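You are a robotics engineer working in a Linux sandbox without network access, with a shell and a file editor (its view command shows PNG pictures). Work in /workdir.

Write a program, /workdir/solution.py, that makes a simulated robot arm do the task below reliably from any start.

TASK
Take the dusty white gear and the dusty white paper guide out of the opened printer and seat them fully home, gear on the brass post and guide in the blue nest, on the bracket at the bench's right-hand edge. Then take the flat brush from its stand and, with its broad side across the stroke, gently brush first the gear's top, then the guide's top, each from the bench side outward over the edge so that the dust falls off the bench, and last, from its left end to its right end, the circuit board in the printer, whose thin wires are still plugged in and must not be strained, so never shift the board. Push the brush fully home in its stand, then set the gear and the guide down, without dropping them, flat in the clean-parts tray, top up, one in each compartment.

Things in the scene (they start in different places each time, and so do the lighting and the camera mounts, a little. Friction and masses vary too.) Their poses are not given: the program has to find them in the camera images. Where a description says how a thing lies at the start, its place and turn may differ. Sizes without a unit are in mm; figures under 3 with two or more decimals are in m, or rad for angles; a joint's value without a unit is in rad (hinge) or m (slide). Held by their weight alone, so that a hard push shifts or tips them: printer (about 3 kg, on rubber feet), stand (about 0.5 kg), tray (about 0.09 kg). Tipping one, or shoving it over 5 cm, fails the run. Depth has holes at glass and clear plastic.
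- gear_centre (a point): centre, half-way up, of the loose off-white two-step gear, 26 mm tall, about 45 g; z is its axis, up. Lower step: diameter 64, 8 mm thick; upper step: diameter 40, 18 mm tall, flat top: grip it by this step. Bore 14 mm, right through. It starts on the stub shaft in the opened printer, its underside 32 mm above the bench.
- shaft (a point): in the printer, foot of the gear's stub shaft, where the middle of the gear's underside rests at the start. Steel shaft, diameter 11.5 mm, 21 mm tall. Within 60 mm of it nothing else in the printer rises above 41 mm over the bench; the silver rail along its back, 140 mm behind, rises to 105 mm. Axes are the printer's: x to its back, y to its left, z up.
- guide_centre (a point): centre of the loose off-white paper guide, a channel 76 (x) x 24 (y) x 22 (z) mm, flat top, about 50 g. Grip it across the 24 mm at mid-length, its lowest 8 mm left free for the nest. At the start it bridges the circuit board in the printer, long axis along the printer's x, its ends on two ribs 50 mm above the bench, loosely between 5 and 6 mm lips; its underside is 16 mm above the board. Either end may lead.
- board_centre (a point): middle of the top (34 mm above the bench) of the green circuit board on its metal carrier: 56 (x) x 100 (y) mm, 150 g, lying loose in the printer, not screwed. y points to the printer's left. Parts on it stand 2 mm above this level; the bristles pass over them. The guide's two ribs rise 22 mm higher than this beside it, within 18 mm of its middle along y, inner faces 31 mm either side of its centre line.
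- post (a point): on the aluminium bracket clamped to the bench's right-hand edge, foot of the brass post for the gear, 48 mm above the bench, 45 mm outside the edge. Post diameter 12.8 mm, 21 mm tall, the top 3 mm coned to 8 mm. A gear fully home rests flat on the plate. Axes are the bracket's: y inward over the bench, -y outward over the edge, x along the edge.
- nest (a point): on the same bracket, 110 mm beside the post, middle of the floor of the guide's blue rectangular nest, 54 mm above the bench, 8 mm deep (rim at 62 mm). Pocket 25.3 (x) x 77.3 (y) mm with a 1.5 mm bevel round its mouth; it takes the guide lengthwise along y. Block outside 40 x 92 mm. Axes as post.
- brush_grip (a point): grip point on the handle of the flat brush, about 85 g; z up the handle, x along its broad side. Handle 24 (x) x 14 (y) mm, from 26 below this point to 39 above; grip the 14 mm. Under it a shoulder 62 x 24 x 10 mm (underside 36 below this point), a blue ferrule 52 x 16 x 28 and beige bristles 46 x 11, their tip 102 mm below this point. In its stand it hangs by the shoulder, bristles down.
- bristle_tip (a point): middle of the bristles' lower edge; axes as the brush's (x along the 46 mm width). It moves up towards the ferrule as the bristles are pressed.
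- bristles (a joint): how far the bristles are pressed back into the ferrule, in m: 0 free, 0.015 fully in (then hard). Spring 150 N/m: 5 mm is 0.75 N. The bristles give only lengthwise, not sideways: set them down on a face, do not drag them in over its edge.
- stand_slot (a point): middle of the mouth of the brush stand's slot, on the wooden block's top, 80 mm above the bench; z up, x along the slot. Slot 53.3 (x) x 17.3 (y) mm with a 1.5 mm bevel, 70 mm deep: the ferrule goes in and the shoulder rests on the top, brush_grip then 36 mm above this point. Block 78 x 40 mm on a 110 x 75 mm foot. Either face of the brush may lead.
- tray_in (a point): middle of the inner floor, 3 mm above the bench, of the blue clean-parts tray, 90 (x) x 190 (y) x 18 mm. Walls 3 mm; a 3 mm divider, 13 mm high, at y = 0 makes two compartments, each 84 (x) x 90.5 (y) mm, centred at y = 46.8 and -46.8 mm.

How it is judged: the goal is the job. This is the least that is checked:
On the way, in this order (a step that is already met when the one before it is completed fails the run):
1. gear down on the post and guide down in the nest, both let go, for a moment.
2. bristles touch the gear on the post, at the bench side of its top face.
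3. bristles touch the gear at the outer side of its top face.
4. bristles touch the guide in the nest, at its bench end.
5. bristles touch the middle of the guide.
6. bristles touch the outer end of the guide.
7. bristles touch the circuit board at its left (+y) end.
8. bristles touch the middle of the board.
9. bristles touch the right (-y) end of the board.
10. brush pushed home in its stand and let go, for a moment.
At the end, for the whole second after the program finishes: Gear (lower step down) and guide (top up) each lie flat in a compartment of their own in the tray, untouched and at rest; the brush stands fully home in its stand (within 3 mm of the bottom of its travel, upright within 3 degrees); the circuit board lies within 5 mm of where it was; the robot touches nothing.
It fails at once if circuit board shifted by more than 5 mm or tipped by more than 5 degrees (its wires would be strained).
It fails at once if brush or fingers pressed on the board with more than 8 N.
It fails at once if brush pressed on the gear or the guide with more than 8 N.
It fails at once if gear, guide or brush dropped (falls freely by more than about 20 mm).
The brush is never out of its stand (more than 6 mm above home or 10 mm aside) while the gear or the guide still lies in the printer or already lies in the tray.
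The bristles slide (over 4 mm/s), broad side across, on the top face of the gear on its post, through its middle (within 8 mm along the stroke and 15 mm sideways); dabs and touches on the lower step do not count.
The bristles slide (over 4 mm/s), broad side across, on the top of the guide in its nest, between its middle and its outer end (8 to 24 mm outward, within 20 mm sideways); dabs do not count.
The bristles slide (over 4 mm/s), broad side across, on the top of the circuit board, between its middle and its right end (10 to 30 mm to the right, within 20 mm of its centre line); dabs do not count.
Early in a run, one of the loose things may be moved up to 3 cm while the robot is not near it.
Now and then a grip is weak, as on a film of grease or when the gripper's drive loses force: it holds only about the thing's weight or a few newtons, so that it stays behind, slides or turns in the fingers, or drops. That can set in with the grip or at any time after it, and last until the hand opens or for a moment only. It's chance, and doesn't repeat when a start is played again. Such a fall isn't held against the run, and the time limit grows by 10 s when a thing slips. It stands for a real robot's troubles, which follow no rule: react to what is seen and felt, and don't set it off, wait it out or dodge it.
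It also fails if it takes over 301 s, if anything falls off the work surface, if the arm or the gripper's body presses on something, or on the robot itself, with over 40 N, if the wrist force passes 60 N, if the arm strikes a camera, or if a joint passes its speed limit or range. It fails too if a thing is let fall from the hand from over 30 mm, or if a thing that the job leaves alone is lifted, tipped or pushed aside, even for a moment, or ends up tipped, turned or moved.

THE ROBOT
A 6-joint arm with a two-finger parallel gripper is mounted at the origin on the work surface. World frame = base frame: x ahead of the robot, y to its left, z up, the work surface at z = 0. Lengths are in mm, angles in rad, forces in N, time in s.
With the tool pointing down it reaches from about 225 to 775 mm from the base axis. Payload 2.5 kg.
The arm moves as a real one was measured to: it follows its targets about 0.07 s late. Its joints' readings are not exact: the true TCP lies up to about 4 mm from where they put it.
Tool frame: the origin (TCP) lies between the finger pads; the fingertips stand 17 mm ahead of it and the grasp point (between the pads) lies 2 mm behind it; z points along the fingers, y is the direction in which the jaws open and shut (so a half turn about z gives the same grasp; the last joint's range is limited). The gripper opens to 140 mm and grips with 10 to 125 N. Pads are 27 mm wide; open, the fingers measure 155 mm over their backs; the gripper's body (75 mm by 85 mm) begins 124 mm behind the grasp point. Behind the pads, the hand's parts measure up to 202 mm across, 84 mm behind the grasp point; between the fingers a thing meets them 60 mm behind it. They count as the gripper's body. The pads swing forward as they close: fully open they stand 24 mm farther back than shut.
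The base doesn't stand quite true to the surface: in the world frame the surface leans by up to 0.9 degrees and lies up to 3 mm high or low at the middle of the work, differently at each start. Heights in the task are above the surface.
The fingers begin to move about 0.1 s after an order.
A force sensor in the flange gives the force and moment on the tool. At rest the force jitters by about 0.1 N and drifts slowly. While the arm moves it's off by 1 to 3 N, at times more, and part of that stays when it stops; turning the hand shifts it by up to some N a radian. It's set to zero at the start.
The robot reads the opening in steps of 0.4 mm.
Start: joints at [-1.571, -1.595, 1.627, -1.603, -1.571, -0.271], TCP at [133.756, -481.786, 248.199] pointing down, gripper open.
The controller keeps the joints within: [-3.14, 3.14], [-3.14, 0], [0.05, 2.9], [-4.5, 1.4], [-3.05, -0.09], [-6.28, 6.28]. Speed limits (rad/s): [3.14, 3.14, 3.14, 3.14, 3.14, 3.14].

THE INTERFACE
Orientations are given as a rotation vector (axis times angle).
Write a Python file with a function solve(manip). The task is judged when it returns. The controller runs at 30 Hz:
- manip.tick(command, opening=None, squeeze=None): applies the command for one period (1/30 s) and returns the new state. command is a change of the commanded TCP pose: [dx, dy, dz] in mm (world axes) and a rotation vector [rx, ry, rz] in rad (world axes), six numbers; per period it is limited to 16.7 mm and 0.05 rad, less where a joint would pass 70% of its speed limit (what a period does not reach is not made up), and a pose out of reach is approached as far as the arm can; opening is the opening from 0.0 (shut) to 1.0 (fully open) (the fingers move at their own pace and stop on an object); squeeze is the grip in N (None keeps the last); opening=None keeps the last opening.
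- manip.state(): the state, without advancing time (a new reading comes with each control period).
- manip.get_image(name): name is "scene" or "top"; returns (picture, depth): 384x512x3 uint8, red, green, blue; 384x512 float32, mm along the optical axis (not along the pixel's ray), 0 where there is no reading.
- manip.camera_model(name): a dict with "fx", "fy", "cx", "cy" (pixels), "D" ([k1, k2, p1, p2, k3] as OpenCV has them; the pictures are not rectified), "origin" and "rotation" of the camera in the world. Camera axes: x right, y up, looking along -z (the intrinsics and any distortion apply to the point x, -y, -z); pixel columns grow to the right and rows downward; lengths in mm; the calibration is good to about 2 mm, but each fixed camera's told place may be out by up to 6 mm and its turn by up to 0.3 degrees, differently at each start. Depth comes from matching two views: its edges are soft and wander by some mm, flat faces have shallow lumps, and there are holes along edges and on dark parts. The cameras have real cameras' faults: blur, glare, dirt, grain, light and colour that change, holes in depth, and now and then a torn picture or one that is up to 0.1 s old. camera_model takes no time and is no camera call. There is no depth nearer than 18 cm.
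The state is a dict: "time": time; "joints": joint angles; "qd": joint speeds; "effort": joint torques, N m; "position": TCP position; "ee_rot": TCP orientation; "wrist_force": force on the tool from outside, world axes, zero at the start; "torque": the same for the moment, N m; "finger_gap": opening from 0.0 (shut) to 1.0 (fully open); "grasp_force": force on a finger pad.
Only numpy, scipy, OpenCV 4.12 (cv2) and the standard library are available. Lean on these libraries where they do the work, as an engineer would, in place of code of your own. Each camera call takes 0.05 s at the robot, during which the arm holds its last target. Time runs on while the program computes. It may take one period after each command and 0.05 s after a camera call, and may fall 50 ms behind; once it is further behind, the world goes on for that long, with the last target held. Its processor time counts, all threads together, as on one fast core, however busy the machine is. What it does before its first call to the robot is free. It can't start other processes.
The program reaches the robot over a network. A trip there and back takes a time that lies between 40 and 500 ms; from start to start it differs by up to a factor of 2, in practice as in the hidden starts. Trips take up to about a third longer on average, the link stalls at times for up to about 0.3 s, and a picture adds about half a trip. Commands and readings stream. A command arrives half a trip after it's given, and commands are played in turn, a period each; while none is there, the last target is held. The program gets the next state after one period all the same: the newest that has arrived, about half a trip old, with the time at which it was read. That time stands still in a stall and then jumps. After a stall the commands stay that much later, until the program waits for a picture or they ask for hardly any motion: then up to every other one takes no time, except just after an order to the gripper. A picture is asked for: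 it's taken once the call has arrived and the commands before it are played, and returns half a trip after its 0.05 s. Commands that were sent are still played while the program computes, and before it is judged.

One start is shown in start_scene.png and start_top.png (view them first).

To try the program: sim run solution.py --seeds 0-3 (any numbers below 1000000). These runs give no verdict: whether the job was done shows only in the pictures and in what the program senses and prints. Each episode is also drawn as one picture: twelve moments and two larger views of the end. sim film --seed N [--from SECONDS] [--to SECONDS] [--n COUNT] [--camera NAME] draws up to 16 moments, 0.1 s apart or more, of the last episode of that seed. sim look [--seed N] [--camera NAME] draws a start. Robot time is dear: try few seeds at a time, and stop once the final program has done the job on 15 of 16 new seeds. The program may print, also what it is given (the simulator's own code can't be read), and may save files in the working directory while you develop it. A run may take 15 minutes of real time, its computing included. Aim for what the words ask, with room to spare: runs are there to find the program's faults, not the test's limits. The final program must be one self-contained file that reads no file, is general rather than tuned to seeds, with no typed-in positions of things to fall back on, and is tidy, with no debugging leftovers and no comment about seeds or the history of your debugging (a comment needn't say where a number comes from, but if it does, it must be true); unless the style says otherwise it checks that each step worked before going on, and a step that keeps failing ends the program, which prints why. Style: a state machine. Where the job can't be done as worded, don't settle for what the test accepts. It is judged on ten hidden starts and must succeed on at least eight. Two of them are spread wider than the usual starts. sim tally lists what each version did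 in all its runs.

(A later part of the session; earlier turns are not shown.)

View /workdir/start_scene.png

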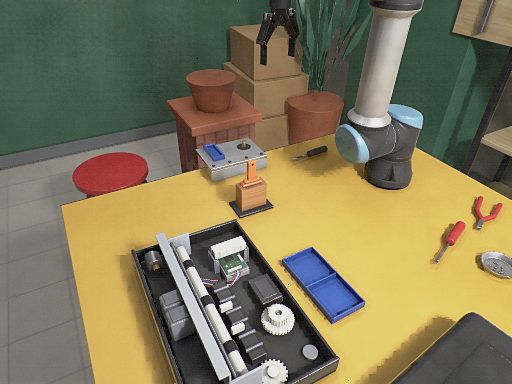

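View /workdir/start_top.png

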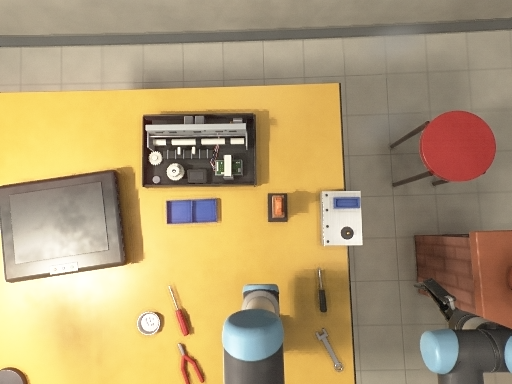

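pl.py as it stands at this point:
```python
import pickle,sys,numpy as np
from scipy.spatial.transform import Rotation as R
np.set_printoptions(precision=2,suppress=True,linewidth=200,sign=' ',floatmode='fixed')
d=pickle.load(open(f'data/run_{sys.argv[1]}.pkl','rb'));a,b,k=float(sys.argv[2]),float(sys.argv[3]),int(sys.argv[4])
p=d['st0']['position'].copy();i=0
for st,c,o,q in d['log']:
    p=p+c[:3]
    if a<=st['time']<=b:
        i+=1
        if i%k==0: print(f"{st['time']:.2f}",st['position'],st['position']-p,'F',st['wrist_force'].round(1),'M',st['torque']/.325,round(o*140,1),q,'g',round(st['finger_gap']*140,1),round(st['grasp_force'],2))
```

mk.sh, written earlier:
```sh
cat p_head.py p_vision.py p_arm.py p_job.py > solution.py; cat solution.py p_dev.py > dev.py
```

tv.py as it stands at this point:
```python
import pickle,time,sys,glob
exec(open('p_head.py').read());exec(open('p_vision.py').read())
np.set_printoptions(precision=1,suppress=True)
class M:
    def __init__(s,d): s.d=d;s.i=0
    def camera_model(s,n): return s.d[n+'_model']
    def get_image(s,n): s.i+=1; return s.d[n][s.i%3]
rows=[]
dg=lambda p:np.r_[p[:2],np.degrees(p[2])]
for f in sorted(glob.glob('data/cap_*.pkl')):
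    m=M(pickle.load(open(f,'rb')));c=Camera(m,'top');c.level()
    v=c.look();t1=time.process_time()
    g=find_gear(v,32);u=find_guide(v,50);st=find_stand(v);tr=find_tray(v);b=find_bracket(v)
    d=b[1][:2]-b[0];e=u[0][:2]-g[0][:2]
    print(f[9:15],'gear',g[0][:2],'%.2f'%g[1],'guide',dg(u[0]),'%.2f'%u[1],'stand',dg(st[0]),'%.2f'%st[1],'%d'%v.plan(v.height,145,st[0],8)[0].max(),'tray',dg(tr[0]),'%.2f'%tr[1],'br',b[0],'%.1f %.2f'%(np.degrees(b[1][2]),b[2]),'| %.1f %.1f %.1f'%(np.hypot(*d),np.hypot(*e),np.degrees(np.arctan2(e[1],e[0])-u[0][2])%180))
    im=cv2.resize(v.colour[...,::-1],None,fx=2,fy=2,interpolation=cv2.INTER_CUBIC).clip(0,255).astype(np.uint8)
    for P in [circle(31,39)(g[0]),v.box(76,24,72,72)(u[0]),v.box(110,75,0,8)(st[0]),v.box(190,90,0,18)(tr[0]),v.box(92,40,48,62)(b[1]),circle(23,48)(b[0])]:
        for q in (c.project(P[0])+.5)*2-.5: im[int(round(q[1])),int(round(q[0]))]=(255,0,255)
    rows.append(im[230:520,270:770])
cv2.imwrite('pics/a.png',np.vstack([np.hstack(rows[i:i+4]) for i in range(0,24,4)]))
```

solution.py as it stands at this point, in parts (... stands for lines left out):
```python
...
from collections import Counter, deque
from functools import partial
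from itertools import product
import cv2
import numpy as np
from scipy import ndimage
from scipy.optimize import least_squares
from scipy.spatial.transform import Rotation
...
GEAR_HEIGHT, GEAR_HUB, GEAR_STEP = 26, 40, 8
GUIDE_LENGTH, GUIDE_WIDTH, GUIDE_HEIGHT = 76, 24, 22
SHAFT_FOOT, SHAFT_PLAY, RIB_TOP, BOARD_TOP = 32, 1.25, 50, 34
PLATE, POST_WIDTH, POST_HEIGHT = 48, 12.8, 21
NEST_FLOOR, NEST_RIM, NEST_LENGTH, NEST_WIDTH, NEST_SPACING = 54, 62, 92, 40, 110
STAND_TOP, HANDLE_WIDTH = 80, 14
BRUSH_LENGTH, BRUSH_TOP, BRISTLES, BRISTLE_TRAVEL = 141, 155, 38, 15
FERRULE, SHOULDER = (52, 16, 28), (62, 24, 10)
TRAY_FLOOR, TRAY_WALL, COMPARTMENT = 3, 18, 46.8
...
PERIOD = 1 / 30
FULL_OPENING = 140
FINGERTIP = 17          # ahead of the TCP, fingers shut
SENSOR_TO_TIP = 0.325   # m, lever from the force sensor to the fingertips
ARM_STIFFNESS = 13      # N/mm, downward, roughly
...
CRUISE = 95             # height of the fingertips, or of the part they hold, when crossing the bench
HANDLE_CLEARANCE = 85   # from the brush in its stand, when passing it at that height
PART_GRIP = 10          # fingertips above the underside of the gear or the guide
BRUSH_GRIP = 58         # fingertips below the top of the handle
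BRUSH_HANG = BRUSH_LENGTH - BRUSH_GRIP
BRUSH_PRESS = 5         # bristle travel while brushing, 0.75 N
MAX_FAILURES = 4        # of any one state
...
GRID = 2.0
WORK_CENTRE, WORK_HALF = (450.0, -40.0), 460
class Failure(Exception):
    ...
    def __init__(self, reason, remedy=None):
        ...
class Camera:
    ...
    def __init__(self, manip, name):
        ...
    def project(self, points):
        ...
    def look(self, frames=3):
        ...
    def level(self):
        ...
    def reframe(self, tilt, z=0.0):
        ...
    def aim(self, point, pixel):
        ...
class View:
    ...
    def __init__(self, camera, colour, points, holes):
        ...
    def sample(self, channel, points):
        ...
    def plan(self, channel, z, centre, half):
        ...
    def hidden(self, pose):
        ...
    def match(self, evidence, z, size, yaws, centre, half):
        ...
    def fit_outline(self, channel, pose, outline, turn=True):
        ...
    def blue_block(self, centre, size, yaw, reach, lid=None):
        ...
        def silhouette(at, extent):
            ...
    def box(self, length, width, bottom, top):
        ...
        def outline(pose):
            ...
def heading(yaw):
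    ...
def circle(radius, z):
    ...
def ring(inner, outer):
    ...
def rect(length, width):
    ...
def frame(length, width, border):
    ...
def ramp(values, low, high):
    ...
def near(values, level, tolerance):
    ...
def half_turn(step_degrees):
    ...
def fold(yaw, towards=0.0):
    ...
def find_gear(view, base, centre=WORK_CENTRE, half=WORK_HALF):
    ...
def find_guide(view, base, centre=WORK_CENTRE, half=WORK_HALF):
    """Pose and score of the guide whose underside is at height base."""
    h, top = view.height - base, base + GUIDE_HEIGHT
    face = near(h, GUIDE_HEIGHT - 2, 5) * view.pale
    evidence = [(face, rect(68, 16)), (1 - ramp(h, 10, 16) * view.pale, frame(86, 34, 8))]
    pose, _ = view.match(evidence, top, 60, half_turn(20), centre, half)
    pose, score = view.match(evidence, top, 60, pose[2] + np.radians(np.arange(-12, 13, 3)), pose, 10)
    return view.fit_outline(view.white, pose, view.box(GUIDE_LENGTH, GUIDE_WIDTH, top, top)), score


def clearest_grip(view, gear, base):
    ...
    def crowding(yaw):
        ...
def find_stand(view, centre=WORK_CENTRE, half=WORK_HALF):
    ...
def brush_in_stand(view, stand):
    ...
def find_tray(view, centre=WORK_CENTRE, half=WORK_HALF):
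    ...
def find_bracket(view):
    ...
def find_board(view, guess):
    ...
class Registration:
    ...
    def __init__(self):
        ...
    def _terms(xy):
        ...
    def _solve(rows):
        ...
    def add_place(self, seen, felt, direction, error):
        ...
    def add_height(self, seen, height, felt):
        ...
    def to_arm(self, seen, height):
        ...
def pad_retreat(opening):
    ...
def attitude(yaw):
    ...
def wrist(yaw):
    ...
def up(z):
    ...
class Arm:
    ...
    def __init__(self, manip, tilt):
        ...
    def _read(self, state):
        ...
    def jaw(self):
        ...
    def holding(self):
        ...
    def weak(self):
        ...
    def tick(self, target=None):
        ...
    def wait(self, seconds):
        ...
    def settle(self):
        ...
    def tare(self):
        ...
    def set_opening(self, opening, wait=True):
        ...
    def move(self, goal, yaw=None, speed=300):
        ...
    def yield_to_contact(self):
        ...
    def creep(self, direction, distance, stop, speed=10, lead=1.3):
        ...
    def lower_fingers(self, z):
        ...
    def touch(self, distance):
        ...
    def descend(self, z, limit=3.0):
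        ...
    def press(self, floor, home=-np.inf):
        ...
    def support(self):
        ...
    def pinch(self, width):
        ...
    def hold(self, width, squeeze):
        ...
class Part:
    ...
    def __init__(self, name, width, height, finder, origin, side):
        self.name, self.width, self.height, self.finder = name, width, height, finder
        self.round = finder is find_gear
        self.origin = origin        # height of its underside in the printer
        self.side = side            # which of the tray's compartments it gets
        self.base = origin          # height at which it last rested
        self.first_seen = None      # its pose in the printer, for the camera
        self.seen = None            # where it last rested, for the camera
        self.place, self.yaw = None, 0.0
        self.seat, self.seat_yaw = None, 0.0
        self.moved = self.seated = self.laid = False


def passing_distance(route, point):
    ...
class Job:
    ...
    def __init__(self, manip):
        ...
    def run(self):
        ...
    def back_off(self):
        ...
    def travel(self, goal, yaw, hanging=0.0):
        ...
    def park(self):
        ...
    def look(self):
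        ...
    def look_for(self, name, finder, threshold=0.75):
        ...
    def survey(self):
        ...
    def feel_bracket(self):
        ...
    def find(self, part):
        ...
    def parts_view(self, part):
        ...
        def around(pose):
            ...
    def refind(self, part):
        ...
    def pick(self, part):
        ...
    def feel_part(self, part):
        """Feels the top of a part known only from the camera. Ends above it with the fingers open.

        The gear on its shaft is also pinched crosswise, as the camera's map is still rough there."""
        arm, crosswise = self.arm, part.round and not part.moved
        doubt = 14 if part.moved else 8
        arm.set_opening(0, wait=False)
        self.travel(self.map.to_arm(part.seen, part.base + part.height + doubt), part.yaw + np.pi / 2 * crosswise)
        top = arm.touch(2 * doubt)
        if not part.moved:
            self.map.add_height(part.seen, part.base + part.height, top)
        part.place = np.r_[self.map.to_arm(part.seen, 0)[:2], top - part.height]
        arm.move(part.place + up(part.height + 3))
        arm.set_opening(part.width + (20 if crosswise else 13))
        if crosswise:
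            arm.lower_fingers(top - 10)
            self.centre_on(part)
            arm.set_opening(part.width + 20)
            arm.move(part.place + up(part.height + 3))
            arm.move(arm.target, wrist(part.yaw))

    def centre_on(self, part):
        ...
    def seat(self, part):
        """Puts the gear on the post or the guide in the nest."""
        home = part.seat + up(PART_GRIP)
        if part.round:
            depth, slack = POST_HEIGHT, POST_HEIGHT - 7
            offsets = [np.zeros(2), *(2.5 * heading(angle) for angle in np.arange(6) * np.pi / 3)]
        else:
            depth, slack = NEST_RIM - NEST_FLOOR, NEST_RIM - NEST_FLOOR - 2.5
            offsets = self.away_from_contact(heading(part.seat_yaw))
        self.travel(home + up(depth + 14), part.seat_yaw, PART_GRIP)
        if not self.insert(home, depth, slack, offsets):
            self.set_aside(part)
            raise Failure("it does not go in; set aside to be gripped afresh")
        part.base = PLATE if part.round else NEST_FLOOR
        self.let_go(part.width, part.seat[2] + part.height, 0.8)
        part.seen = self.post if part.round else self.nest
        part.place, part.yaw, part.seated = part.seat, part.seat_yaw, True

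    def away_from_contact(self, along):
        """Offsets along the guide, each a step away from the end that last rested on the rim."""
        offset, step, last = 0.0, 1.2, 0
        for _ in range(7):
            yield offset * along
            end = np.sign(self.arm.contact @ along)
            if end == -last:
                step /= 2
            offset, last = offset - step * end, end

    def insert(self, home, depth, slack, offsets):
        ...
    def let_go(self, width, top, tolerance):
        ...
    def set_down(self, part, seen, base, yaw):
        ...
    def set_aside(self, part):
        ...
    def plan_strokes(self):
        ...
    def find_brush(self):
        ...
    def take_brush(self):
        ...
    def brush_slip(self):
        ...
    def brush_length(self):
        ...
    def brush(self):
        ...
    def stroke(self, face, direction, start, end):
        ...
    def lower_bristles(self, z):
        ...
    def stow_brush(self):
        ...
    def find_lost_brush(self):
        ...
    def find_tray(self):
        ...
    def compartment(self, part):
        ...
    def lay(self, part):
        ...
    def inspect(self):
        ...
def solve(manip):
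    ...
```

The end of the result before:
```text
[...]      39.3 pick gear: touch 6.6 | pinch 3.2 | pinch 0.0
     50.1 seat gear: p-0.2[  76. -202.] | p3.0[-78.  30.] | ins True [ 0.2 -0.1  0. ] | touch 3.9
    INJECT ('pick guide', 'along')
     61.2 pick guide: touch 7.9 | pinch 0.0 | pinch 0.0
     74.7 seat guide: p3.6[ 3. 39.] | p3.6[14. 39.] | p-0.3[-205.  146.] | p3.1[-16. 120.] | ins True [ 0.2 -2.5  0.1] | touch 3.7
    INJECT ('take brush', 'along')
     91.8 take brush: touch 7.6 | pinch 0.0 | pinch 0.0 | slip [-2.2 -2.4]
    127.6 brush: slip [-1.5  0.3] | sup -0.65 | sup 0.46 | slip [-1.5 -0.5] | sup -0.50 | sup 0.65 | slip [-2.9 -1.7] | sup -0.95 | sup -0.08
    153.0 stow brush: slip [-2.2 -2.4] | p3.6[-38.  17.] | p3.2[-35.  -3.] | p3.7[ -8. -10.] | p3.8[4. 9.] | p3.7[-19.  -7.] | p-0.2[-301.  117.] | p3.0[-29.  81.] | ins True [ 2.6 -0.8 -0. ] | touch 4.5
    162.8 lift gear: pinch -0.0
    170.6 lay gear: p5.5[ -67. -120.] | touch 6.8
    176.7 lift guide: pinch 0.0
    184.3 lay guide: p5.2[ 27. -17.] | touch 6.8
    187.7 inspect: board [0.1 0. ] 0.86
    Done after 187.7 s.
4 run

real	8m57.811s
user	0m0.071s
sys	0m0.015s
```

```bash
cd /workdir; python3 pl.py 363126 64 76.5 7| cut -c1-150; python3 - <<'E'
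import pickle,glob,numpy as np
for f in glob.glob('/workdir/data/run_*.pkl'):
    d=pickle.load(open(f,'rb'));w=[(l[0]['time'],l[0]['grasp_force']) for l in d['log'] if l[3]>=30 and l[0]['grasp_force']<10]
    print(f,len(w),w[:1],w[-1:])
E
```

```text
64.23 [663.13 -97.17  73.10] [ 0.09 -0.01  0.23] F [ 2.00 -0.10  1.80] M [ 0.17 -0.07 -0.18] 0.0 30 g 22.0 31.43
64.47 [662.92 -97.13  73.47] [-0.14  0.01 -5.84] F [ 2.10 -0.50 -0.80] M [-0.02 -0.16 -0.17] 0.0 30 g 22.0 31.24
64.70 [662.97 -97.08  82.62] [ -0.16   0.02 -10.07] F [ 2.10 -0.70  0.10] M [ 0.02 -0.16 -0.16] 0.0 30 g 22.0 31.24
64.92 [663.13 -97.08  95.40] [-0.05 -0.00 -5.33] F [ 2.40 -0.40 -0.60] M [-0.09 -0.12 -0.19] 0.0 30 g 22.0 31.24
65.03 [663.18 -97.09  99.20] [ 0.01 -0.02 -1.67] F [ 0.80 -1.10 -1.00] M [-0.14 -0.10 -0.19] 0.0 30 g 22.0 31.24
65.40 [663.02 -97.02 101.15] [ -0.22   0.01 -12.67] F [ 1.90 -0.80 -1.20] M [-0.04 -0.20 -0.21] 0.0 30 g 22.0 31.23
65.63 [663.35 -97.06 116.46] [ 1.15  2.62 -1.69] F [ 2.70 -1.10  0.20] M [-0.11 -0.14 -0.26] 0.0 30 g 23.6 9.43
65.86 [ 661.42 -101.42  118.14] [ 6.05 15.24 -0.09] F [ 3.30 -0.50 -0.30] M [ 0.19 -0.35 -0.27] 0.0 30 g 23.6 8.99
66.10 [ 653.24 -121.78  118.19] [10.24 25.73 -0.20] F [ 1.50 -0.20  1.10] M [ 0.19 -0.31 -0.20] 0.0 30 g 23.6 8.99
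66.33 [ 640.51 -153.59  118.37] [14.00 35.00 -0.23] F [ 3.00 -0.50 -1.50] M [ 0.07 -0.18 -0.13] 0.0 30 g 23.6 8.99
66.57 [ 622.91 -197.51  118.61] [15.07 37.61 -0.23] F [ 1.30  0.20 -0.10] M [ 0.06 -0.22 -0.11] 0.0 30 g 23.6 9.0
66.79 [ 604.76 -242.77  118.85] [15.59 38.88 -0.23] F [-1.40 -1.50  1.40] M [-0.04 -0.06 -0.06] 0.0 30 g 23.6 9.0
67.03 [ 585.68 -290.32  119.10] [12.99 32.41 -0.19] F [ 1.40 -0.40 -0.70] M [-0.09  0.00 -0.02] 0.0 30 g 23.6 9.0
67.27 [ 569.83 -329.72  119.27] [ 9.52 23.86 -0.18] F [-1.60 -1.90  0.70] M [-0.17  0.01 -0.01] 0.0 30 g 23.6 9.0
67.50 [ 558.45 -358.01  119.39] [ 4.96 12.56 -0.15] F [ 1.10 -0.50 -0.30] M [-0.12 -0.00  0.08] 0.0 30 g 23.6 9.0
67.73 [ 552.83 -372.00  119.46] [ 0.41  1.23  1.72] F [ 1.30 -0.10  0.30] M [-0.21 -0.02  0.09] 0.0 30 g 23.6 9.0
67.97 [ 552.40 -373.26  115.75] [  0.05   0.01  10.41] F [-0.30  0.10  0.40] M [-0.00 -0.04 -0.06] 0.0 30 g 23.6 9.0
68.20 [ 552.25 -373.19  103.23] [-0.08  0.10  2.63] F [ 0.10  0.60 -0.50] M [-0.01 -0.08  0.09] 0.0 30 g 23.6 9.0
68.44 [ 552.27 -373.25  100.50] [-0.06  0.03 -0.10] F [-0.10 -0.10 -0.20] M [-0.02 -0.04 -0.04] 0.0 30 g 23.6 9.0
68.66 [ 552.28 -373.27  100.55] [-0.04  0.01  1.28] F [-0.30 -0.30  0.10] M [-0.04 -0.05 -0.04] 0.0 30 g 23.6 9.0
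68.90 [ 552.26 -373.24   98.09] [-0.04  0.06  2.06] F [-0.10  0.40  0.20] M [-0.04 -0.10 -0.00] 0.0 30 g 23.6 9.0
69.13 [ 552.22 -373.24   94.98] [-0.07  0.07  2.40] F [ 0.10  1.20 -0.10] M [ 0.05 -0.02  0.05] 0.0 30 g 23.6 9.0
69.35 [ 552.24 -373.24   91.97] [-0.04  0.08  2.60] F [ 0.30  1.20 -0.30] M [ 0.04 -0.12  0.12] 0.0 30 g 23.6 9.0
69.59 [ 552.22 -373.30   88.68] [-0.05  0.03  1.08] F [-0.20  0.80 -0.40] M [ 0.02 -0.09  0.07] 0.0 30 g 23.6 9.0
69.83 [ 552.25 -373.30   87.45] [-0.01  0.02  1.07] F [-0.50  0.70 -0.30] M [ 0.02  0.03 -0.00] 0.0 30 g 23.6 9.0
70.07 [ 552.23 -373.30   86.02] [-0.02  0.02  0.92] F [-1.00  0.50  0.60] M [ 0.00 -0.02 -0.04] 0.0 30 g 23.6 8.91
70.30 [ 552.21 -373.30   84.61] [-0.03  0.03  0.84] F [-1.00 -0.40  0.30] M [-0.06 -0.04 -0.12] 0.0 30 g 23.6 8.71
70.53 [ 552.24 -373.36   83.48] [ 0.01 -0.03  0.97] F [-1.20  0.20  1.20] M [-0.05  0.27 -0.05] 0.0 30 g 23.6 8.94
70.68 [ 552.23 -373.38   82.73] [ 0.00 -0.04  1.12] F [-0.90  0.10  2.00] M [-0.05  0.25 -0.03] 0.0 30 g 23.6 9.08
71.00 [ 552.22 -373.38   81.80] [ 0.04  0.01  1.70] F [-0.90 -0.10  1.20] M [-0.05  0.32 -0.05] 0.0 30 g 23.6 9.28
71.22 [ 552.18 -373.43   80.37] [-0.00 -0.03  0.27] F [ 0.10  0.40  1.60] M [-0.05 -0.31  0.02] 0.0 30 g 23.6 8.99
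71.47 [ 552.22 -373.44   79.48] [ 0.04 -0.04  0.82] F [-0.70  0.70  1.30] M [-0.04 -0.06  0.04] 0.0 30 g 23.6 9.0
71.69 [ 552.17 -373.43   78.33] [ 0.00 -0.03  0.97] F [-0.70  0.20  2.10] M [-0.09 -0.09 -0.02] 0.0 30 g 23.6 9.0
71.92 [ 552.20 -373.43   77.23] [ 0.04 -0.03  0.98] F [-0.40  0.60  2.00] M [ 0.00  0.00  0.05] 0.0 30 g 23.6 9.0
72.17 [ 552.37 -373.61   76.43] [ 0.21 -0.21  1.08] F [-0.80  1.50  7.30] M [ 0.49  0.67  0.04] 0.0 30 g 23.6 9.75
72.39 [ 552.48 -373.74   76.58] [ 0.06 -0.04  0.18] F [-0.20  0.60  0.10] M [-0.01 -0.03  0.03] 34.0 10 g 23.6 11.41
72.63 [ 552.40 -373.68   76.46] [-0.06 -0.00 -7.38] F [ 0.40  0.60 -0.20] M [ 0.03 -0.05  0.08] 34.0 10 g 34.2 0.0
72.87 [ 552.50 -373.64   89.95] [-0.01  0.00 -4.45] F [-0.90  0.70  0.50] M [ 0.12  0.03  0.07] 34.0 10 g 34.2 0.0
73.10 [ 552.51 -373.66   94.49] [-0.00 -0.02  0.09] F [-0.40 -0.50  0.20] M [-0.04 -0.02 -0.04] 0.0 10 g 34.2 0.0
73.33 [ 552.49 -373.65   94.46] [-0.02 -0.01  0.06] F [-0.30 -0.40  1.00] M [ 0.14  0.19 -0.04] 0.0 10 g 22.4 9.71
73.57 [ 552.51 -373.63   94.47] [-0.00  0.01  0.07] F [-0.20 -0.20  0.80] M [ 0.09  0.13 -0.04] 0.0 10 g 22.4 9.71
73.80 [ 552.50 -373.65   94.48] [-0.01 -0.01  0.08] F [-0.40 -0.30  0.90] M [ 0.10  0.13 -0.07] 0.0 10 g 22.4 9.71
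74.03 [ 552.49 -373.66   94.47] [-0.02 -0.01  0.07] F [-0.50 -0.20  1.00] M [ 0.09  0.14 -0.07] 0.0 10 g 22.4 9.71
74.27 [ 552.51 -373.65   94.50] [ 0.00 -0.01  0.10] F [-0.40 -0.40  1.00] M [ 0.08  0.15 -0.08] 0.0 10 g 22.4 9.71
74.50 [ 552.51 -373.64   94.47] [-0.00  0.00  0.07] F [-0.30 -0.50  1.00] M [ 0.10  0.16 -0.06] 0.0 10 g 22.4 9.71
74.73 [ 552.51 -373.63   94.50] [-0.01  0.01  0.05] F [-0.30 -0.60  0.60] M [ 0.02  0.09 -0.09] 30.4 10 g 22.4 9.71
74.97 [ 552.49 -373.62   94.46] [-0.04  0.01 -1.07] F [-0.30 -0.70  0.40] M [-0.07 -0.03 -0.09] 30.4 10 g 30.3 0.0
75.20 [ 552.48 -373.59   96.77] [-0.08  0.02 -5.10] F [-0.60 -0.50 -0.20] M [-0.02  0.02 -0.07] 30.4 10 g 30.3 0.0
75.42 [ 552.53 -373.58  103.88] [-0.07  0.01 -6.94] F [-0.40  0.20 -0.10] M [-0.00 -0.00 -0.04] 30.4 10 g 30.3 0.0
75.67 [ 552.61 -373.59  113.09] [-0.02 -0.02 -4.68] F [-0.40  1.10  1.00] M [-0.01 -0.03  0.00] 30.4 10 g 30.3 0.0
75.91 [ 552.65 -373.57  118.92] [ 0.00 -0.01 -0.54] F [ 0.20  0.40  0.30] M [ 0.02 -0.06 -0.00] 30.4 10 g 30.3 0.0
/workdir/data/run_363126.pkl 202 [(65.6, 9.955610185861588)] [(91.4917, 4.9657487869262695)]
/workdir/data/run_358484.pkl 12 [(41.8, 1.6626811726005952)] [(42.175, 1.6623016973414595)]
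/workdir/data/run_372331.pkl 0 [] []
/workdir/data/run_373155.pkl 0 [] []
```

```bash
cd /workdir; python3 - <<'E'
def rep(s,a,b):
    assert s.count(a)==1,(s.count(a),a)
    return s.replace(a,b)
s=open('p_vision.py').read()
s=rep(s,"    return view.fit_outline(view.white, pose, view.box(GUIDE_LENGTH, GUIDE_WIDTH, top, top)), score","""    # Its sides are dimmer than its top and widen the outline only a little.
    return view.fit_outline(view.white, pose, view.box(GUIDE_LENGTH, GUIDE_WIDTH, top - 4, top)), score""")
open('p_vision.py','w').write(s)
s=open('p_job.py').read()
s=rep(s,"self.moved = self.seated = self.laid = False","self.moved = self.crooked = self.seated = self.laid = False")
s=rep(s,'''top - part.height]
''','''top - part.height]
        levels = np.array([0, TRAY_FLOOR, PLATE, NEST_FLOOR, part.origin]) + self.map.to_arm(part.seen, 0)[2]
        part.crooked = np.abs(levels - part.place[2]).min() > 2.5
''')
s=rep(s,'''        home = part.seat + up(PART_GRIP)
''','''        if part.crooked:
            self.set_aside(part)
            raise Failure("it was not lying flat; set aside to be gripped afresh")
        home = part.seat + up(PART_GRIP)
''')
s=rep(s,'''            offset, last = offset - step * end, end
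''','''            if step < 0.5:
                return
            offset, last = offset - step * end, end
''')
open('p_job.py','w').write(s)
E
sh mk.sh; cat solution.py; awk 'length>120' solution.py
```

```text
"""Cleans a printer's gear, paper guide and circuit board with a brush.

The top camera finds things to within a few millimetres. The tight fits are then felt out
with the fingers, and everything felt also corrects the map from the camera to the arm.
Lengths are in mm, angles in rad, forces in N. Heights are above the bench.
"""
from collections import Counter, deque
from functools import partial
from itertools import product

import cv2
import numpy as np
from scipy import ndimage
from scipy.optimize import least_squares
from scipy.spatial.transform import Rotation

cv2.setNumThreads(1)

# The things.
GEAR_HEIGHT, GEAR_HUB, GEAR_STEP = 26, 40, 8
GUIDE_LENGTH, GUIDE_WIDTH, GUIDE_HEIGHT = 76, 24, 22
SHAFT_FOOT, SHAFT_PLAY, RIB_TOP, BOARD_TOP = 32, 1.25, 50, 34
PLATE, POST_WIDTH, POST_HEIGHT = 48, 12.8, 21
NEST_FLOOR, NEST_RIM, NEST_LENGTH, NEST_WIDTH, NEST_SPACING = 54, 62, 92, 40, 110
STAND_TOP, HANDLE_WIDTH = 80, 14
BRUSH_LENGTH, BRUSH_TOP, BRISTLES, BRISTLE_TRAVEL = 141, 155, 38, 15
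FERRULE, SHOULDER = (52, 16, 28), (62, 24, 10)
TRAY_FLOOR, TRAY_WALL, COMPARTMENT = 3, 18, 46.8

# The robot.
PERIOD = 1 / 30
FULL_OPENING = 140
FINGERTIP = 17          # ahead of the TCP, fingers shut
SENSOR_TO_TIP = 0.325   # m, lever from the force sensor to the fingertips
ARM_STIFFNESS = 13      # N/mm, downward, roughly

# The job.
CRUISE = 95             # height of the fingertips, or of the part they hold, when crossing the bench
HANDLE_CLEARANCE = 85   # from the brush in its stand, when passing it at that height
PART_GRIP = 10          # fingertips above the underside of the gear or the guide
BRUSH_GRIP = 58         # fingertips below the top of the handle
BRUSH_HANG = BRUSH_LENGTH - BRUSH_GRIP
BRUSH_PRESS = 5         # bristle travel while brushing, 0.75 N
MAX_FAILURES = 4        # of any one state

# The search.
GRID = 2.0
WORK_CENTRE, WORK_HALF = (450.0, -40.0), 460


class Failure(Exception):
    """A step did not work. It may name the state that puts it right."""

    def __init__(self, reason, remedy=None):
        super().__init__(reason)
        self.remedy = remedy


# --------------------------------------------------------------------------- vision

class Camera:
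    """A fixed camera, expressed in the bench frame once level() has been called."""

    def __init__(self, manip, name):
        model = manip.camera_model(name)
        self.manip, self.name = manip, name
        self.K = np.array([[model["fx"], 0, model["cx"]], [0, model["fy"], model["cy"]], [0, 0, 1.0]])
        self.D = np.array(model["D"], float)
        self.origin = np.array(model["origin"], float)
        self.R = Rotation.from_rotvec(model["rotation"]).as_matrix() @ np.diag([1.0, -1.0, -1.0])
        pixels = np.dstack(np.meshgrid(np.arange(512.0), np.arange(384.0)))
        ideal = cv2.undistortPoints(pixels.reshape(-1, 1, 2), self.K, self.D).reshape(384, 512, 2)
        self.rays = np.dstack([ideal, np.ones((384, 512))])

    def project(self, points):
        local = (points - self.origin) @ self.R
        ideal = local[..., :2] / local[..., 2:]
        r2 = (ideal ** 2).sum(-1, keepdims=True)
        ideal = ideal * (1 + r2 * (self.D[0] + r2 * (self.D[1] + r2 * self.D[4])))
        return (ideal * self.K.diagonal()[:2] + self.K[:2, 2]).astype(np.float32)

    def look(self, frames=3):
        """The median of some frames, which removes grain and torn pictures."""
        shots = [self.manip.get_image(self.name) for _ in range(frames)]
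        colour = np.sort([s[0] for s in shots], axis=0)[frames // 2].astype(np.float32)
        depths = np.array([s[1] for s in shots])
        count = (depths > 0).sum(0)
        middle = np.minimum(frames - count + count // 2, frames - 1)
        depth = np.take_along_axis(np.sort(depths, axis=0), middle[None], 0)[0]
        holes = depth == 0
        nearest = ndimage.distance_transform_edt(holes, return_distances=False, return_indices=True)
        points = self.origin + (self.rays @ self.R.T) * depth[tuple(nearest)][..., None]
        return View(self, colour, points.astype(np.float32), holes)

    def level(self):
        """Fits the bench plane and makes it z = 0. Returns the bench's tilt in the world."""
        view = self.look()
        pts = view.points[~view.holes]
        reach = np.hypot(pts[:, 0], pts[:, 1])
        pts = pts[(pts[:, 0] > 100) & (reach < 850) & (np.abs(pts[:, 2]) < 30)][::3].astype(float)
        terms = np.c_[pts[:, :2], np.ones(len(pts))]
        plane = np.array([0, 0, np.median(pts[:, 2])])
        for band in (12, 8, 5, 4, 4):
            near = np.abs(terms @ plane - pts[:, 2]) < band
            plane = np.linalg.lstsq(terms[near], pts[near, 2], rcond=None)[0]
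        tilt = Rotation.from_rotvec([plane[1], -plane[0], 0]).as_matrix()
        self.reframe(tilt, plane[2])
        return tilt

    def reframe(self, tilt, z=0.0):
        self.origin = tilt.T @ (self.origin - [0, 0, z])
        self.R = tilt.T @ self.R

    def aim(self, point, pixel):
        """Turns the model slightly so that a known point appears at the pixel where it was seen."""
        seen = self.R @ np.r_[cv2.undistortPoints(np.float64([[pixel]]), self.K, self.D).ravel(), 1]
        self.R = Rotation.align_vectors([point - self.origin], [seen])[0].as_matrix() @ self.R


class View:
    """One look at the bench, as maps in the camera's pixels."""

    def __init__(self, camera, colour, points, holes):
        self.camera, self.colour, self.points, self.holes = camera, colour, points, holes
        self.height = np.ascontiguousarray(points[..., 2])
        r, g, b = cv2.split(colour)
        total = r + g + b + 30
        self.grey = (r + g + b) / 3
        self.white = colour.min(2)
        self.pale = ramp(self.white, 70, 130) * ramp(self.white / (colour.max(2) + 1), 0.55, 0.72)
        self.warm = (r + g) / 2
        self.blue = (2 * b - r - g) / total
        self.green = (g - np.maximum(r, b)) / total
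        self.orange = (r - g) / total

    def sample(self, channel, points):
        uv = self.camera.project(points)
        return cv2.remap(channel, uv, None, cv2.INTER_LINEAR, borderMode=cv2.BORDER_REPLICATE)

    def plan(self, channel, z, centre, half):
        """The channel on a square grid at height z, and the grid's first point."""
        steps = np.arange(-half, half + 1, GRID)
        x, y = np.meshgrid(centre[0] + steps, centre[1] + steps, indexing="ij")
        return self.sample(channel, np.dstack([x, y, np.full_like(x, z)])), np.array([x[0, 0], y[0, 0]])

    def hidden(self, pose):
        """Whether the arm, which is taller than anything on the bench, hides the ground near a pose."""
        return (self.plan(self.height, 0, pose, 100)[0] > BRUSH_TOP + 40).mean() > 0.01

    def match(self, evidence, z, size, yaws, centre, half):
        """Best pose (x, y, yaw) and score of a template.

        evidence lists (map of 0..1, region(x, y) -> mask); the score is the mean of each
        map over its region, averaged over the list."""
        steps = np.arange(-size, size + 1, GRID)
        u, v = np.meshgrid(steps, steps, indexing="ij")
        plans = [self.plan(m.astype(np.float32), z, centre, half + size) for m, _ in evidence]
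        best = (-1.0, None)
        for yaw in yaws:
            x, y = np.cos(yaw) * u + np.sin(yaw) * v, np.cos(yaw) * v - np.sin(yaw) * u
            score = 0
            for (image, _), (_, region) in zip(plans, evidence):
                mask = region(x, y).astype(np.float32)
                score = score + cv2.matchTemplate(image, mask / mask.sum(), cv2.TM_CCORR)
            cell = np.unravel_index(score.argmax(), score.shape)
            if score[cell] / len(evidence) > best[0]:
                best = (score[cell] / len(evidence), np.r_[plans[0][1] + size + GRID * np.array(cell), yaw])
        return best[1], best[0]

    def fit_outline(self, channel, pose, outline, turn=True):
        """Refines a pose so that the outline lies where the channel falls most steeply outward."""
        pose = np.array(pose, float)
        for reach in (8, 5, 4):
            points, normals = outline(pose)
            steps = np.arange(-reach - 6, reach + 6.01, 0.25)
            rays = points[:, None] + steps[None, :, None] * np.c_[normals, np.zeros(len(normals))][:, None]
            fall = -ndimage.gaussian_filter1d(self.sample(channel, rays), 7, axis=1, order=1)[:, 24:-24]
            shift, strength = steps[24:-24][fall.argmax(1)], fall.max(1).clip(1e-9)
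            weight = np.minimum(strength / np.percentile(strength, 60), 1)
            arm = points[:, :2] - pose[:2]
            spin = (arm[:, 0] * normals[:, 1] - arm[:, 1] * normals[:, 0]) * turn
            terms = np.c_[normals, spin / 50, np.ones(len(spin))]
            step = least_squares(lambda s: np.r_[weight * (terms @ s - shift), 0.05 * s], np.zeros(4),
                                 loss="soft_l1", f_scale=0.7).x
            pose += step[:3] / [1, 1, 50]
        return pose

    def blue_block(self, centre, size, yaw, reach, lid=None):
        """Pixel and match (0..1) of a blue block that is expected within reach pixels of centre.

        lid is the size of a block that lies on it and hides some of it."""
        def silhouette(at, extent):
            corners = Rotation.from_euler("z", yaw).apply(np.array(list(product((-0.5, 0.5), repeat=3))) * extent)
            return cv2.convexHull(self.camera.project(at + corners) - middle)

        middle = self.camera.project(centre)
        hulls = [silhouette(centre, size)]
        if lid is not None:
            hulls.append(silhouette(centre + [0, 0, (size[2] + lid[2]) / 2], lid))
        zoom, half = 4, int(np.abs(hulls[0]).max()) + 3
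        template = np.zeros((2 * half * zoom + 1,) * 2, np.uint8)
        for hull, value in zip(hulls, (1, 0)):
            cv2.fillConvexPoly(template, np.round((hull + half) * zoom).astype(np.int32), value)
        steps = np.arange(-(half + reach) * zoom, (half + reach) * zoom + 1) / zoom
        pixels = (middle + np.dstack(np.meshgrid(steps, steps))).astype(np.float32)
        offset = self.points - centre
        close = (np.hypot(offset[..., 0], offset[..., 1]) < max(size) / 2 + 25) & (offset[..., 2] > -65)
        close = ndimage.binary_dilation(close)
        # Haze and coloured light shift all colours, so blue is taken relative to the bluest nearby.
        bluest = np.percentile(self.blue[close], 97) if close.any() else 1.0
        blue = (ramp(self.blue, min(bluest - 0.25, 0), bluest) * close).astype(np.float32)
        patch = cv2.remap(blue, pixels, None, cv2.INTER_LINEAR)
        score = cv2.matchTemplate(patch, template.astype(np.float32), cv2.TM_CCOEFF)
        cell = np.unravel_index(score.argmax(), score.shape)
        found = patch[cell[0]:, cell[1]:][:len(template), :len(template)]
        match = cv2.matchTemplate(found, template.astype(np.float32), cv2.TM_CCOEFF_NORMED).item()
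        return middle + np.array(cell[::-1]) / zoom - reach, match * (bluest > 0)

    def box(self, length, width, bottom, top):
        """Outline function for the silhouette of an upright box."""
        def outline(pose):
            points, normals = [], []
            for side, (out, along) in enumerate([(length, width), (width, length)] * 2):
                normal = heading(pose[2] + side * np.pi / 2)
                middle = pose[:2] + normal * out / 2
                z = bottom if (self.camera.origin[:2] - middle) @ normal > 0 else top
                for s in np.linspace(4 - along / 2, along / 2 - 4, int(along / 2.5)):
                    points.append([*(middle + s * np.array([-normal[1], normal[0]])), z])
                    normals.append(normal)
            return np.array(points), np.array(normals)
        return outline


def heading(yaw):
    return np.array([np.cos(yaw), np.sin(yaw)])


def circle(radius, z):
    normals = heading(np.linspace(0, 2 * np.pi, 48, endpoint=False)).T
    return lambda pose: (np.c_[pose[:2] + radius * normals, np.full(48, z)], normals)


def ring(inner, outer):
    return lambda x, y: (np.hypot(x, y) >= inner) & (np.hypot(x, y) <= outer)


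def rect(length, width):
    return lambda x, y: (np.abs(x) <= length / 2) & (np.abs(y) <= width / 2)


def frame(length, width, border):
    return lambda x, y: rect(length + 2 * border, width + 2 * border)(x, y) & ~rect(length, width)(x, y)


def ramp(values, low, high):
    return np.clip((values - low) / (high - low), 0, 1)


def near(values, level, tolerance):
    return ramp(np.abs(values - level), 2 * tolerance, tolerance)


def half_turn(step_degrees):
    return np.radians(np.arange(-90, 90, step_degrees))


def fold(yaw, towards=0.0):
    """The yaw, or its half turn, that lies nearest to another."""
    return towards + (yaw - towards + np.pi / 2) % np.pi - np.pi / 2


def find_gear(view, base, centre=WORK_CENTRE, half=WORK_HALF):
    """Pose and score of the upright gear whose underside is at height base."""
    h = view.height - base
    pose, score = view.match([(near(h, GEAR_HEIGHT - 2, 5) * view.pale, ring(9, 14)),
                              (near(h, GEAR_STEP, 6) * view.pale, ring(24, 28)),
                              (ramp(h, 9, 3), ring(40, 48))], base + 18, 48, [0.0], centre, half)
    return view.fit_outline(view.white, pose, circle(31, base + 7), turn=False), score


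def find_guide(view, base, centre=WORK_CENTRE, half=WORK_HALF):
    """Pose and score of the guide whose underside is at height base."""
    h, top = view.height - base, base + GUIDE_HEIGHT
    face = near(h, GUIDE_HEIGHT - 2, 5) * view.pale
    evidence = [(face, rect(68, 16)), (1 - ramp(h, 10, 16) * view.pale, frame(86, 34, 8))]
    pose, _ = view.match(evidence, top, 60, half_turn(20), centre, half)
    pose, score = view.match(evidence, top, 60, pose[2] + np.radians(np.arange(-12, 13, 3)), pose, 10)
    # Its sides are dimmer than its top and widen the outline only a little.
    return view.fit_outline(view.white, pose, view.box(GUIDE_LENGTH, GUIDE_WIDTH, top - 4, top)), score


def clearest_grip(view, gear, base):
    """The yaw at which the fingers have most room either side of the gear."""
    along, across = np.meshgrid(np.r_[-64:-26:3, 27:65:3], np.arange(-18, 19, 3))
    allowed = base + PART_GRIP + 1.2 * np.maximum(np.abs(along) - 40, 0)

    def crowding(yaw):
        xy = gear[:2] + along[..., None] * heading(yaw + np.pi / 2) + across[..., None] * heading(yaw)
        height = view.sample(view.height, np.dstack([xy, allowed]))
        return np.maximum(height - allowed, 0).mean() + 0.05 * abs(yaw)

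    return min(half_turn(15), key=crowding)


def find_stand(view, centre=WORK_CENTRE, half=WORK_HALF):
    """Pose and score of the brush stand, by its wooden block and its dark foot."""
    block = ramp(view.height, 50, 70) * ramp(view.height, 200, 170) * ramp(view.orange, 0.03, 0.08)
    pose, score = view.match([(block, ring(0, 20)), (ramp(view.height, 30, 15), ring(60, 72))],
                             STAND_TOP, 72, [0.0], centre, half)
    bench = np.median(view.plan(view.warm, 0, pose, 90)[0])
< truncated lines 311-832 >
...if part.moved else [base]
            (pose, score), base = max(((part.finder(view, b), b) for b in bases), key=lambda found: found[0][1])
            if score < (0.78 if part.moved else 0.7):
                raise Failure(f"cannot see the {part.name} lying upright anywhere")
        part.seen, part.base, part.yaw, part.seated = pose, base, pose[2], False
        if not part.moved:
            part.first_seen = pose
        elif part.round:
            part.yaw = clearest_grip(view, pose, base)
        return None

    def parts_view(self, part):
        """A top view in which neither the scenery nor the other part counts as pale."""
        view = self.look()
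        stand, score = find_stand(view)
        if score > 0.75:
            self.stand = stand

        def around(pose):
            return np.linalg.norm(view.points[..., :2] - pose[:2], axis=2) < 46

        if self.gear.moved:
            view.pale *= ramp(view.height - self.background, 3, 8)
            other = self.guide if part is self.gear else self.gear
            if other.moved:
                view.pale[around(other.seen)] = 0
        else:
            self.background = np.where(view.height > BRUSH_TOP + 20, self.first_view.height, view.height)
            for each in (self.gear, self.guide):
                self.background[around(each.finder(view, each.origin)[0])] = 0
        return view

    def refind(self, part):
        if self.arm.holding:
            return f"lay {part.name}"
        self.find(part)
        self.tray = self.look_for("tray", find_tray)
        return None

    def pick(self, part):
        arm = self.arm
        if part.seated:
            arm.set_opening(part.width + 12, wait=False)
            self.travel(part.place + up(part.height + 4), part.yaw)
        else:
            self.feel_part(part)
        arm.lower_fingers(part.place[2] + PART_GRIP)
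        self.centre_on(part)
        arm.hold(part.width, 30)
        part.moved, part.seated, part.laid = True, False, False
        arm.move(arm.target + up(28), speed=60)
        arm.settle()

    def feel_part(self, part):
        """Feels the top of a part known only from the camera. Ends above it with the fingers open.

        The gear on its shaft is also pinched crosswise, as the camera's map is still rough there."""
        arm, crosswise = self.arm, part.round and not part.moved
        doubt = 14 if part.moved else 8
        arm.set_opening(0, wait=False)
        self.travel(self.map.to_arm(part.seen, part.base + part.height + doubt), part.yaw + np.pi / 2 * crosswise)
        top = arm.touch(2 * doubt)
        if not part.moved:
            self.map.add_height(part.seen, part.base + part.height, top)
        part.place = np.r_[self.map.to_arm(part.seen, 0)[:2], top - part.height]
        levels = np.array([0, TRAY_FLOOR, PLATE, NEST_FLOOR, part.origin]) + self.map.to_arm(part.seen, 0)[2]
        part.crooked = np.abs(levels - part.place[2]).min() > 2.5
        arm.move(part.place + up(part.height + 3))
        arm.set_opening(part.width + (20 if crosswise else 13))
        if crosswise:
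            arm.lower_fingers(top - 10)
            self.centre_on(part)
            arm.set_opening(part.width + 20)
            arm.move(part.place + up(part.height + 3))
            arm.move(arm.target, wrist(part.yaw))

    def centre_on(self, part):
        """Pinches a part. The gear on its shaft is also a landmark for the camera's map."""
        arm = self.arm
        felt = arm.pinch(part.width)
        if part.round and not part.moved:
            shift = (felt - part.place)[:2] @ arm.jaw
            play = SHAFT_PLAY * np.sign(shift) * ramp(abs(shift), 0.1, 0.5)
            self.map.add_place(part.seen, felt[:2] + play * arm.jaw, arm.jaw, 1.0)
        part.place = np.r_[felt[:2], part.place[2]]

    def seat(self, part):
        """Puts the gear on the post or the guide in the nest."""
        if part.crooked:
            self.set_aside(part)
            raise Failure("it was not lying flat; set aside to be gripped afresh")
        home = part.seat + up(PART_GRIP)
        if part.round:
            depth, slack = POST_HEIGHT, POST_HEIGHT - 7
            offsets = [np.zeros(2), *(2.5 * heading(angle) for angle in np.arange(6) * np.pi / 3)]
        else:
            depth, slack = NEST_RIM - NEST_FLOOR, NEST_RIM - NEST_FLOOR - 2.5
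            offsets = self.away_from_contact(heading(part.seat_yaw))
        self.travel(home + up(depth + 14), part.seat_yaw, PART_GRIP)
        if not self.insert(home, depth, slack, offsets):
            self.set_aside(part)
            raise Failure("it does not go in; set aside to be gripped afresh")
        part.base = PLATE if part.round else NEST_FLOOR
        self.let_go(part.width, part.seat[2] + part.height, 0.8)
        part.seen = self.post if part.round else self.nest
        part.place, part.yaw, part.seated = part.seat, part.seat_yaw, True

    def away_from_contact(self, along):
        """Offsets along the guide, each a step away from the end that last rested on the rim."""
        offset, step, last = 0.0, 1.2, 0
        for _ in range(7):
            yield offset * along
            end = np.sign(self.arm.contact @ along)
            if end == -last:
                step /= 2
            if step < 0.5:
                return
            offset, last = offset - step * end, end

    def insert(self, home, depth, slack, offsets):
        """Tries the held thing in a fit of that depth at each offset, until it ends within slack of home."""
        arm, mouth = self.arm, home[2] + depth
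        for offset in offsets:
            arm.move([*(home[:2] + offset), arm.target[2]])
            arm.tare()
            arm.descend(mouth + 1)
            reached = arm.press(mouth - 4)
            if reached <= mouth - 4:
                arm.descend(home[2] + 1.5, limit=5)
                reached = arm.press(home[2] - 3, home[2])
            if reached < home[2] + slack:
                return True
            on_bristles = reached > mouth + BRISTLE_TRAVEL
            arm.move(arm.target + up(3 + BRISTLE_TRAVEL * on_bristles), speed=60)
        arm.move(arm.target + up(depth), speed=60)
        return False

    def let_go(self, width, top, tolerance):
        """Releases the held thing, then feels that its top is where it should be."""
        arm = self.arm
        above = max(top + 3 + tolerance, arm.target[2] + 15)
        arm.set_opening(width + 10)
        arm.move([*arm.target[:2], above], speed=150)
        arm.settle()
        arm.set_opening(0)
        if arm.gap > 3:
            raise Failure("it stands far too high")
        height = arm.touch(above - top + 6)
        if height - top > tolerance:
            height = arm.press(top - 2, top)
        arm.move(arm.target + up(8))
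        if abs(height - top) > tolerance:
            raise Failure(f"it lies {height - top:+.1f} mm from its proper height")

    def set_down(self, part, seen, base, yaw):
        """Stands the held part on a flat surface and lets it go."""
        arm = self.arm
        place = self.map.to_arm(seen, base)
        home = place[2] + PART_GRIP
        self.travel(place + up(PART_GRIP + TRAY_WALL + 8), yaw, PART_GRIP)
        arm.tare()
        arm.descend(home + 3)
        arm.press(home - 5, home + 3)
        part.seen, part.base = seen, base
        self.let_go(part.width, place[2] + part.height, 4)

    def set_aside(self, part):
        """Sets the held part down on the nearest clear piece of bench."""
        height, corner = self.first_view.plan(self.background, 0, WORK_CENTRE, WORK_HALF)
        clear = ndimage.distance_transform_edt(np.abs(height) < 9) * GRID > 75
        spots = corner + GRID * np.argwhere(clear)
        spots = spots[np.abs(np.linalg.norm(spots, axis=1) - 500) < 200]
        spots = spots[np.linalg.norm(spots - self.stand[:2], axis=1) > 130]
        if len(spots) == 0:
            raise Failure("no clear piece of bench")
        self.set_down(part, spots[np.linalg.norm(spots - self.arm.target[:2], axis=1).argmin()], 0, self.arm.yaw)

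    # ---- the brush

    def plan_strokes(self):
        """Each stroke is the middle of a top face, a direction and two distances along it."""
        guess = self.guide.first_seen
        pose, score = find_board(self.look(), guess)
        self.board = pose if score > 0.7 else guess  # the guide bridged the board's middle
        outward = self.gear.seat_yaw - np.pi / 2
        self.strokes = deque([
            (self.gear.seat + up(GEAR_HEIGHT), outward, -14, 32),
            (self.guide.seat + up(GUIDE_HEIGHT), outward, -32, 50),
            (self.map.to_arm(self.board, BOARD_TOP), fold(self.board[2]) - np.pi / 2, -43, 45),
        ])

    def find_brush(self):
        self.stand = self.look_for("brush stand", find_stand)

    def take_brush(self):
        arm = self.arm
        arm.set_opening(0, wait=False)
        above = self.map.to_arm(self.stand, BRUSH_TOP + 7)
        self.travel(above, self.stand[2])
        top = arm.touch(13)
        self.map.add_height(self.stand, BRUSH_TOP, top)
        arm.move([*above[:2], top + 3])
        arm.set_opening(HANDLE_WIDTH + 20)
        arm.lower_fingers(top - BRUSH_GRIP)
        self.brush_home, self.brush_yaw = arm.pinch(HANDLE_WIDTH), arm.yaw
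        self.slip = np.zeros(2)
        arm.hold(HANDLE_WIDTH, 60)
        arm.move(arm.target + up(FERRULE[2] + BRISTLES + 20), speed=90)
        self.brush_length()

    def brush_slip(self):
        """How far the brush has slid in the fingers, along its broad side and downward."""
        arm = self.arm
        arm.settle()
        centre = arm.position - up(BRUSH_HANG - BRISTLES - FERRULE[2] / 2 - 2)  # the blue appears 2 mm high
        pixel, score = self.scene.look().blue_block(centre, FERRULE, arm.yaw, 18, lid=SHOULDER)
        arm.tick()
        if score < 0.6:
            print(f"{arm.time:.1f} s: the brush's ferrule is not clearly seen; going by touch alone")
            return self.slip
        nominal = self.scene.project(centre)
        axes = self.scene.project(centre + [np.r_[heading(arm.yaw), 0], up(-1)]) - nominal
        # Seen edge-on, a slide aside looks like a slide down; the second is the likelier.
        damping = np.diag([0.25 * np.linalg.norm(axes[1]), 0]) ** 2
        self.slip = np.linalg.solve(axes @ axes.T + damping, axes @ (pixel - nominal))
        return self.slip

    def brush_length(self):
        """How far the brush hangs below the fingertips. Fails if it has slid by much."""
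        if self.arm.weak:
            raise Failure("the grip on the brush has gone weak")
        aside, down = self.brush_slip()
        if down > 6.5 or abs(aside) > 8:
            raise Failure(f"the brush has slid {down:.0f} mm down and {aside:.0f} mm aside in the fingers")
        return BRUSH_HANG + max(down - 2, 0)

    def brush(self):
        while self.strokes:
            self.stroke(*self.strokes[0])
            self.strokes.popleft()

    def stroke(self, face, direction, start, end):
        """Sets the bristles down on a face and draws them along it, broad side across."""
        arm, along = self.arm, np.r_[heading(direction), 0]
        self.travel(face + start * along + up(BRUSH_HANG + 30), direction + np.pi / 2, BRUSH_HANG)
        touching = face[2] + self.brush_length()
        arm.tare()
        self.lower_bristles(touching + 3)
        unloaded = arm.support()
        for press in (BRUSH_PRESS, BRUSH_PRESS + 3):
            self.lower_bristles(touching - press)
            if arm.support() - unloaded > 0.25:
                break
        else:
            raise Failure("the bristles do not reach the face")
        arm.tare()
        if arm.creep(along, end - start, lambda: arm.side_force @ along[:2] < -2.0, speed=25, lead=6) is not None:
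            raise Failure("the bristles caught on something")
        arm.move(arm.target + up(20), speed=100)

    def lower_bristles(self, z):
        """A jolt on the way down is checked at rest, where the force reading is truer."""
        for _ in range(4):
            if self.arm.descend(z, limit=self.arm.force[2] + 2.2):
                return
            if self.arm.support() > 1.6:
                break
        raise Failure("the bristles met something hard")

    def stow_brush(self):
        """Pushes the brush home. If strokes are left to do, it is then gripped afresh."""
        arm = self.arm
        if not arm.holding:
            return self.find_lost_brush()
        depth = FERRULE[2]
        self.travel(self.brush_home + up(depth + BRISTLES + 30), self.brush_yaw, BRUSH_HANG)
        aside, down = self.brush_slip()
        back, across = -np.sign(aside or 1) * heading(self.brush_yaw), arm.jaw
        offsets = [0 * back, *(size * way for size in (1.3, 2.6) for way in (back, across, -across, -back)),
                   *(size * back for size in np.arange(3.9, abs(aside) + 3, 1.3))]
        if not self.insert(self.brush_home + up(down * (down > 4)), depth, depth - 6, offsets):
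            raise Failure("the brush does not go into its slot")
        self.let_go(HANDLE_WIDTH + 6, self.brush_home[2] + BRUSH_GRIP, 1.5)
        return "take brush" if self.strokes else None

    def find_lost_brush(self):
        """The hand is empty: carries on if the brush hangs in its stand."""
        self.stand = self.look_for("brush stand", find_stand)
        if not brush_in_stand(self.look(), self.stand):
            raise Failure("the brush is neither in the hand nor in its stand")
        return "take brush"

    # ---- the tray

    def find_tray(self):
        self.arm.set_opening(GEAR_HUB + 12, wait=False)
        self.travel(self.gear.seat + up(GEAR_HEIGHT + 4), self.gear.seat_yaw)
        self.tray = self.look_for("tray", find_tray)

    def compartment(self, part):
        return self.tray[:2] + part.side * COMPARTMENT * heading(fold(self.tray[2], np.pi / 2))

    def lay(self, part):
        self.set_down(part, self.compartment(part), TRAY_FLOOR, self.tray[2])
        part.laid = True
        return "inspect" if self.guide.laid else None

    def inspect(self):
        """A last look, from the parking place, that everything is where it belongs."""
        self.tray = self.look_for("tray", find_tray, 0.65)
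        view = self.look()
        for part in (self.gear, self.guide):
            pose, score = part.finder(view, TRAY_FLOOR, self.compartment(part), 20)
            if score < 0.6 or np.linalg.norm(pose[:2] - self.compartment(part)) > 16:
                raise Failure(f"the {part.name} is not seen in its compartment", f"refind {part.name}")
        if not brush_in_stand(view, self.stand):
            raise Failure("the brush is not seen in its stand")
        pose, score = find_board(view, self.board)
        if score > 0.7 and np.linalg.norm(pose[:2] - self.board[:2]) > 5:
            raise Failure("the circuit board has shifted")


def solve(manip):
    Job(manip).run()
```

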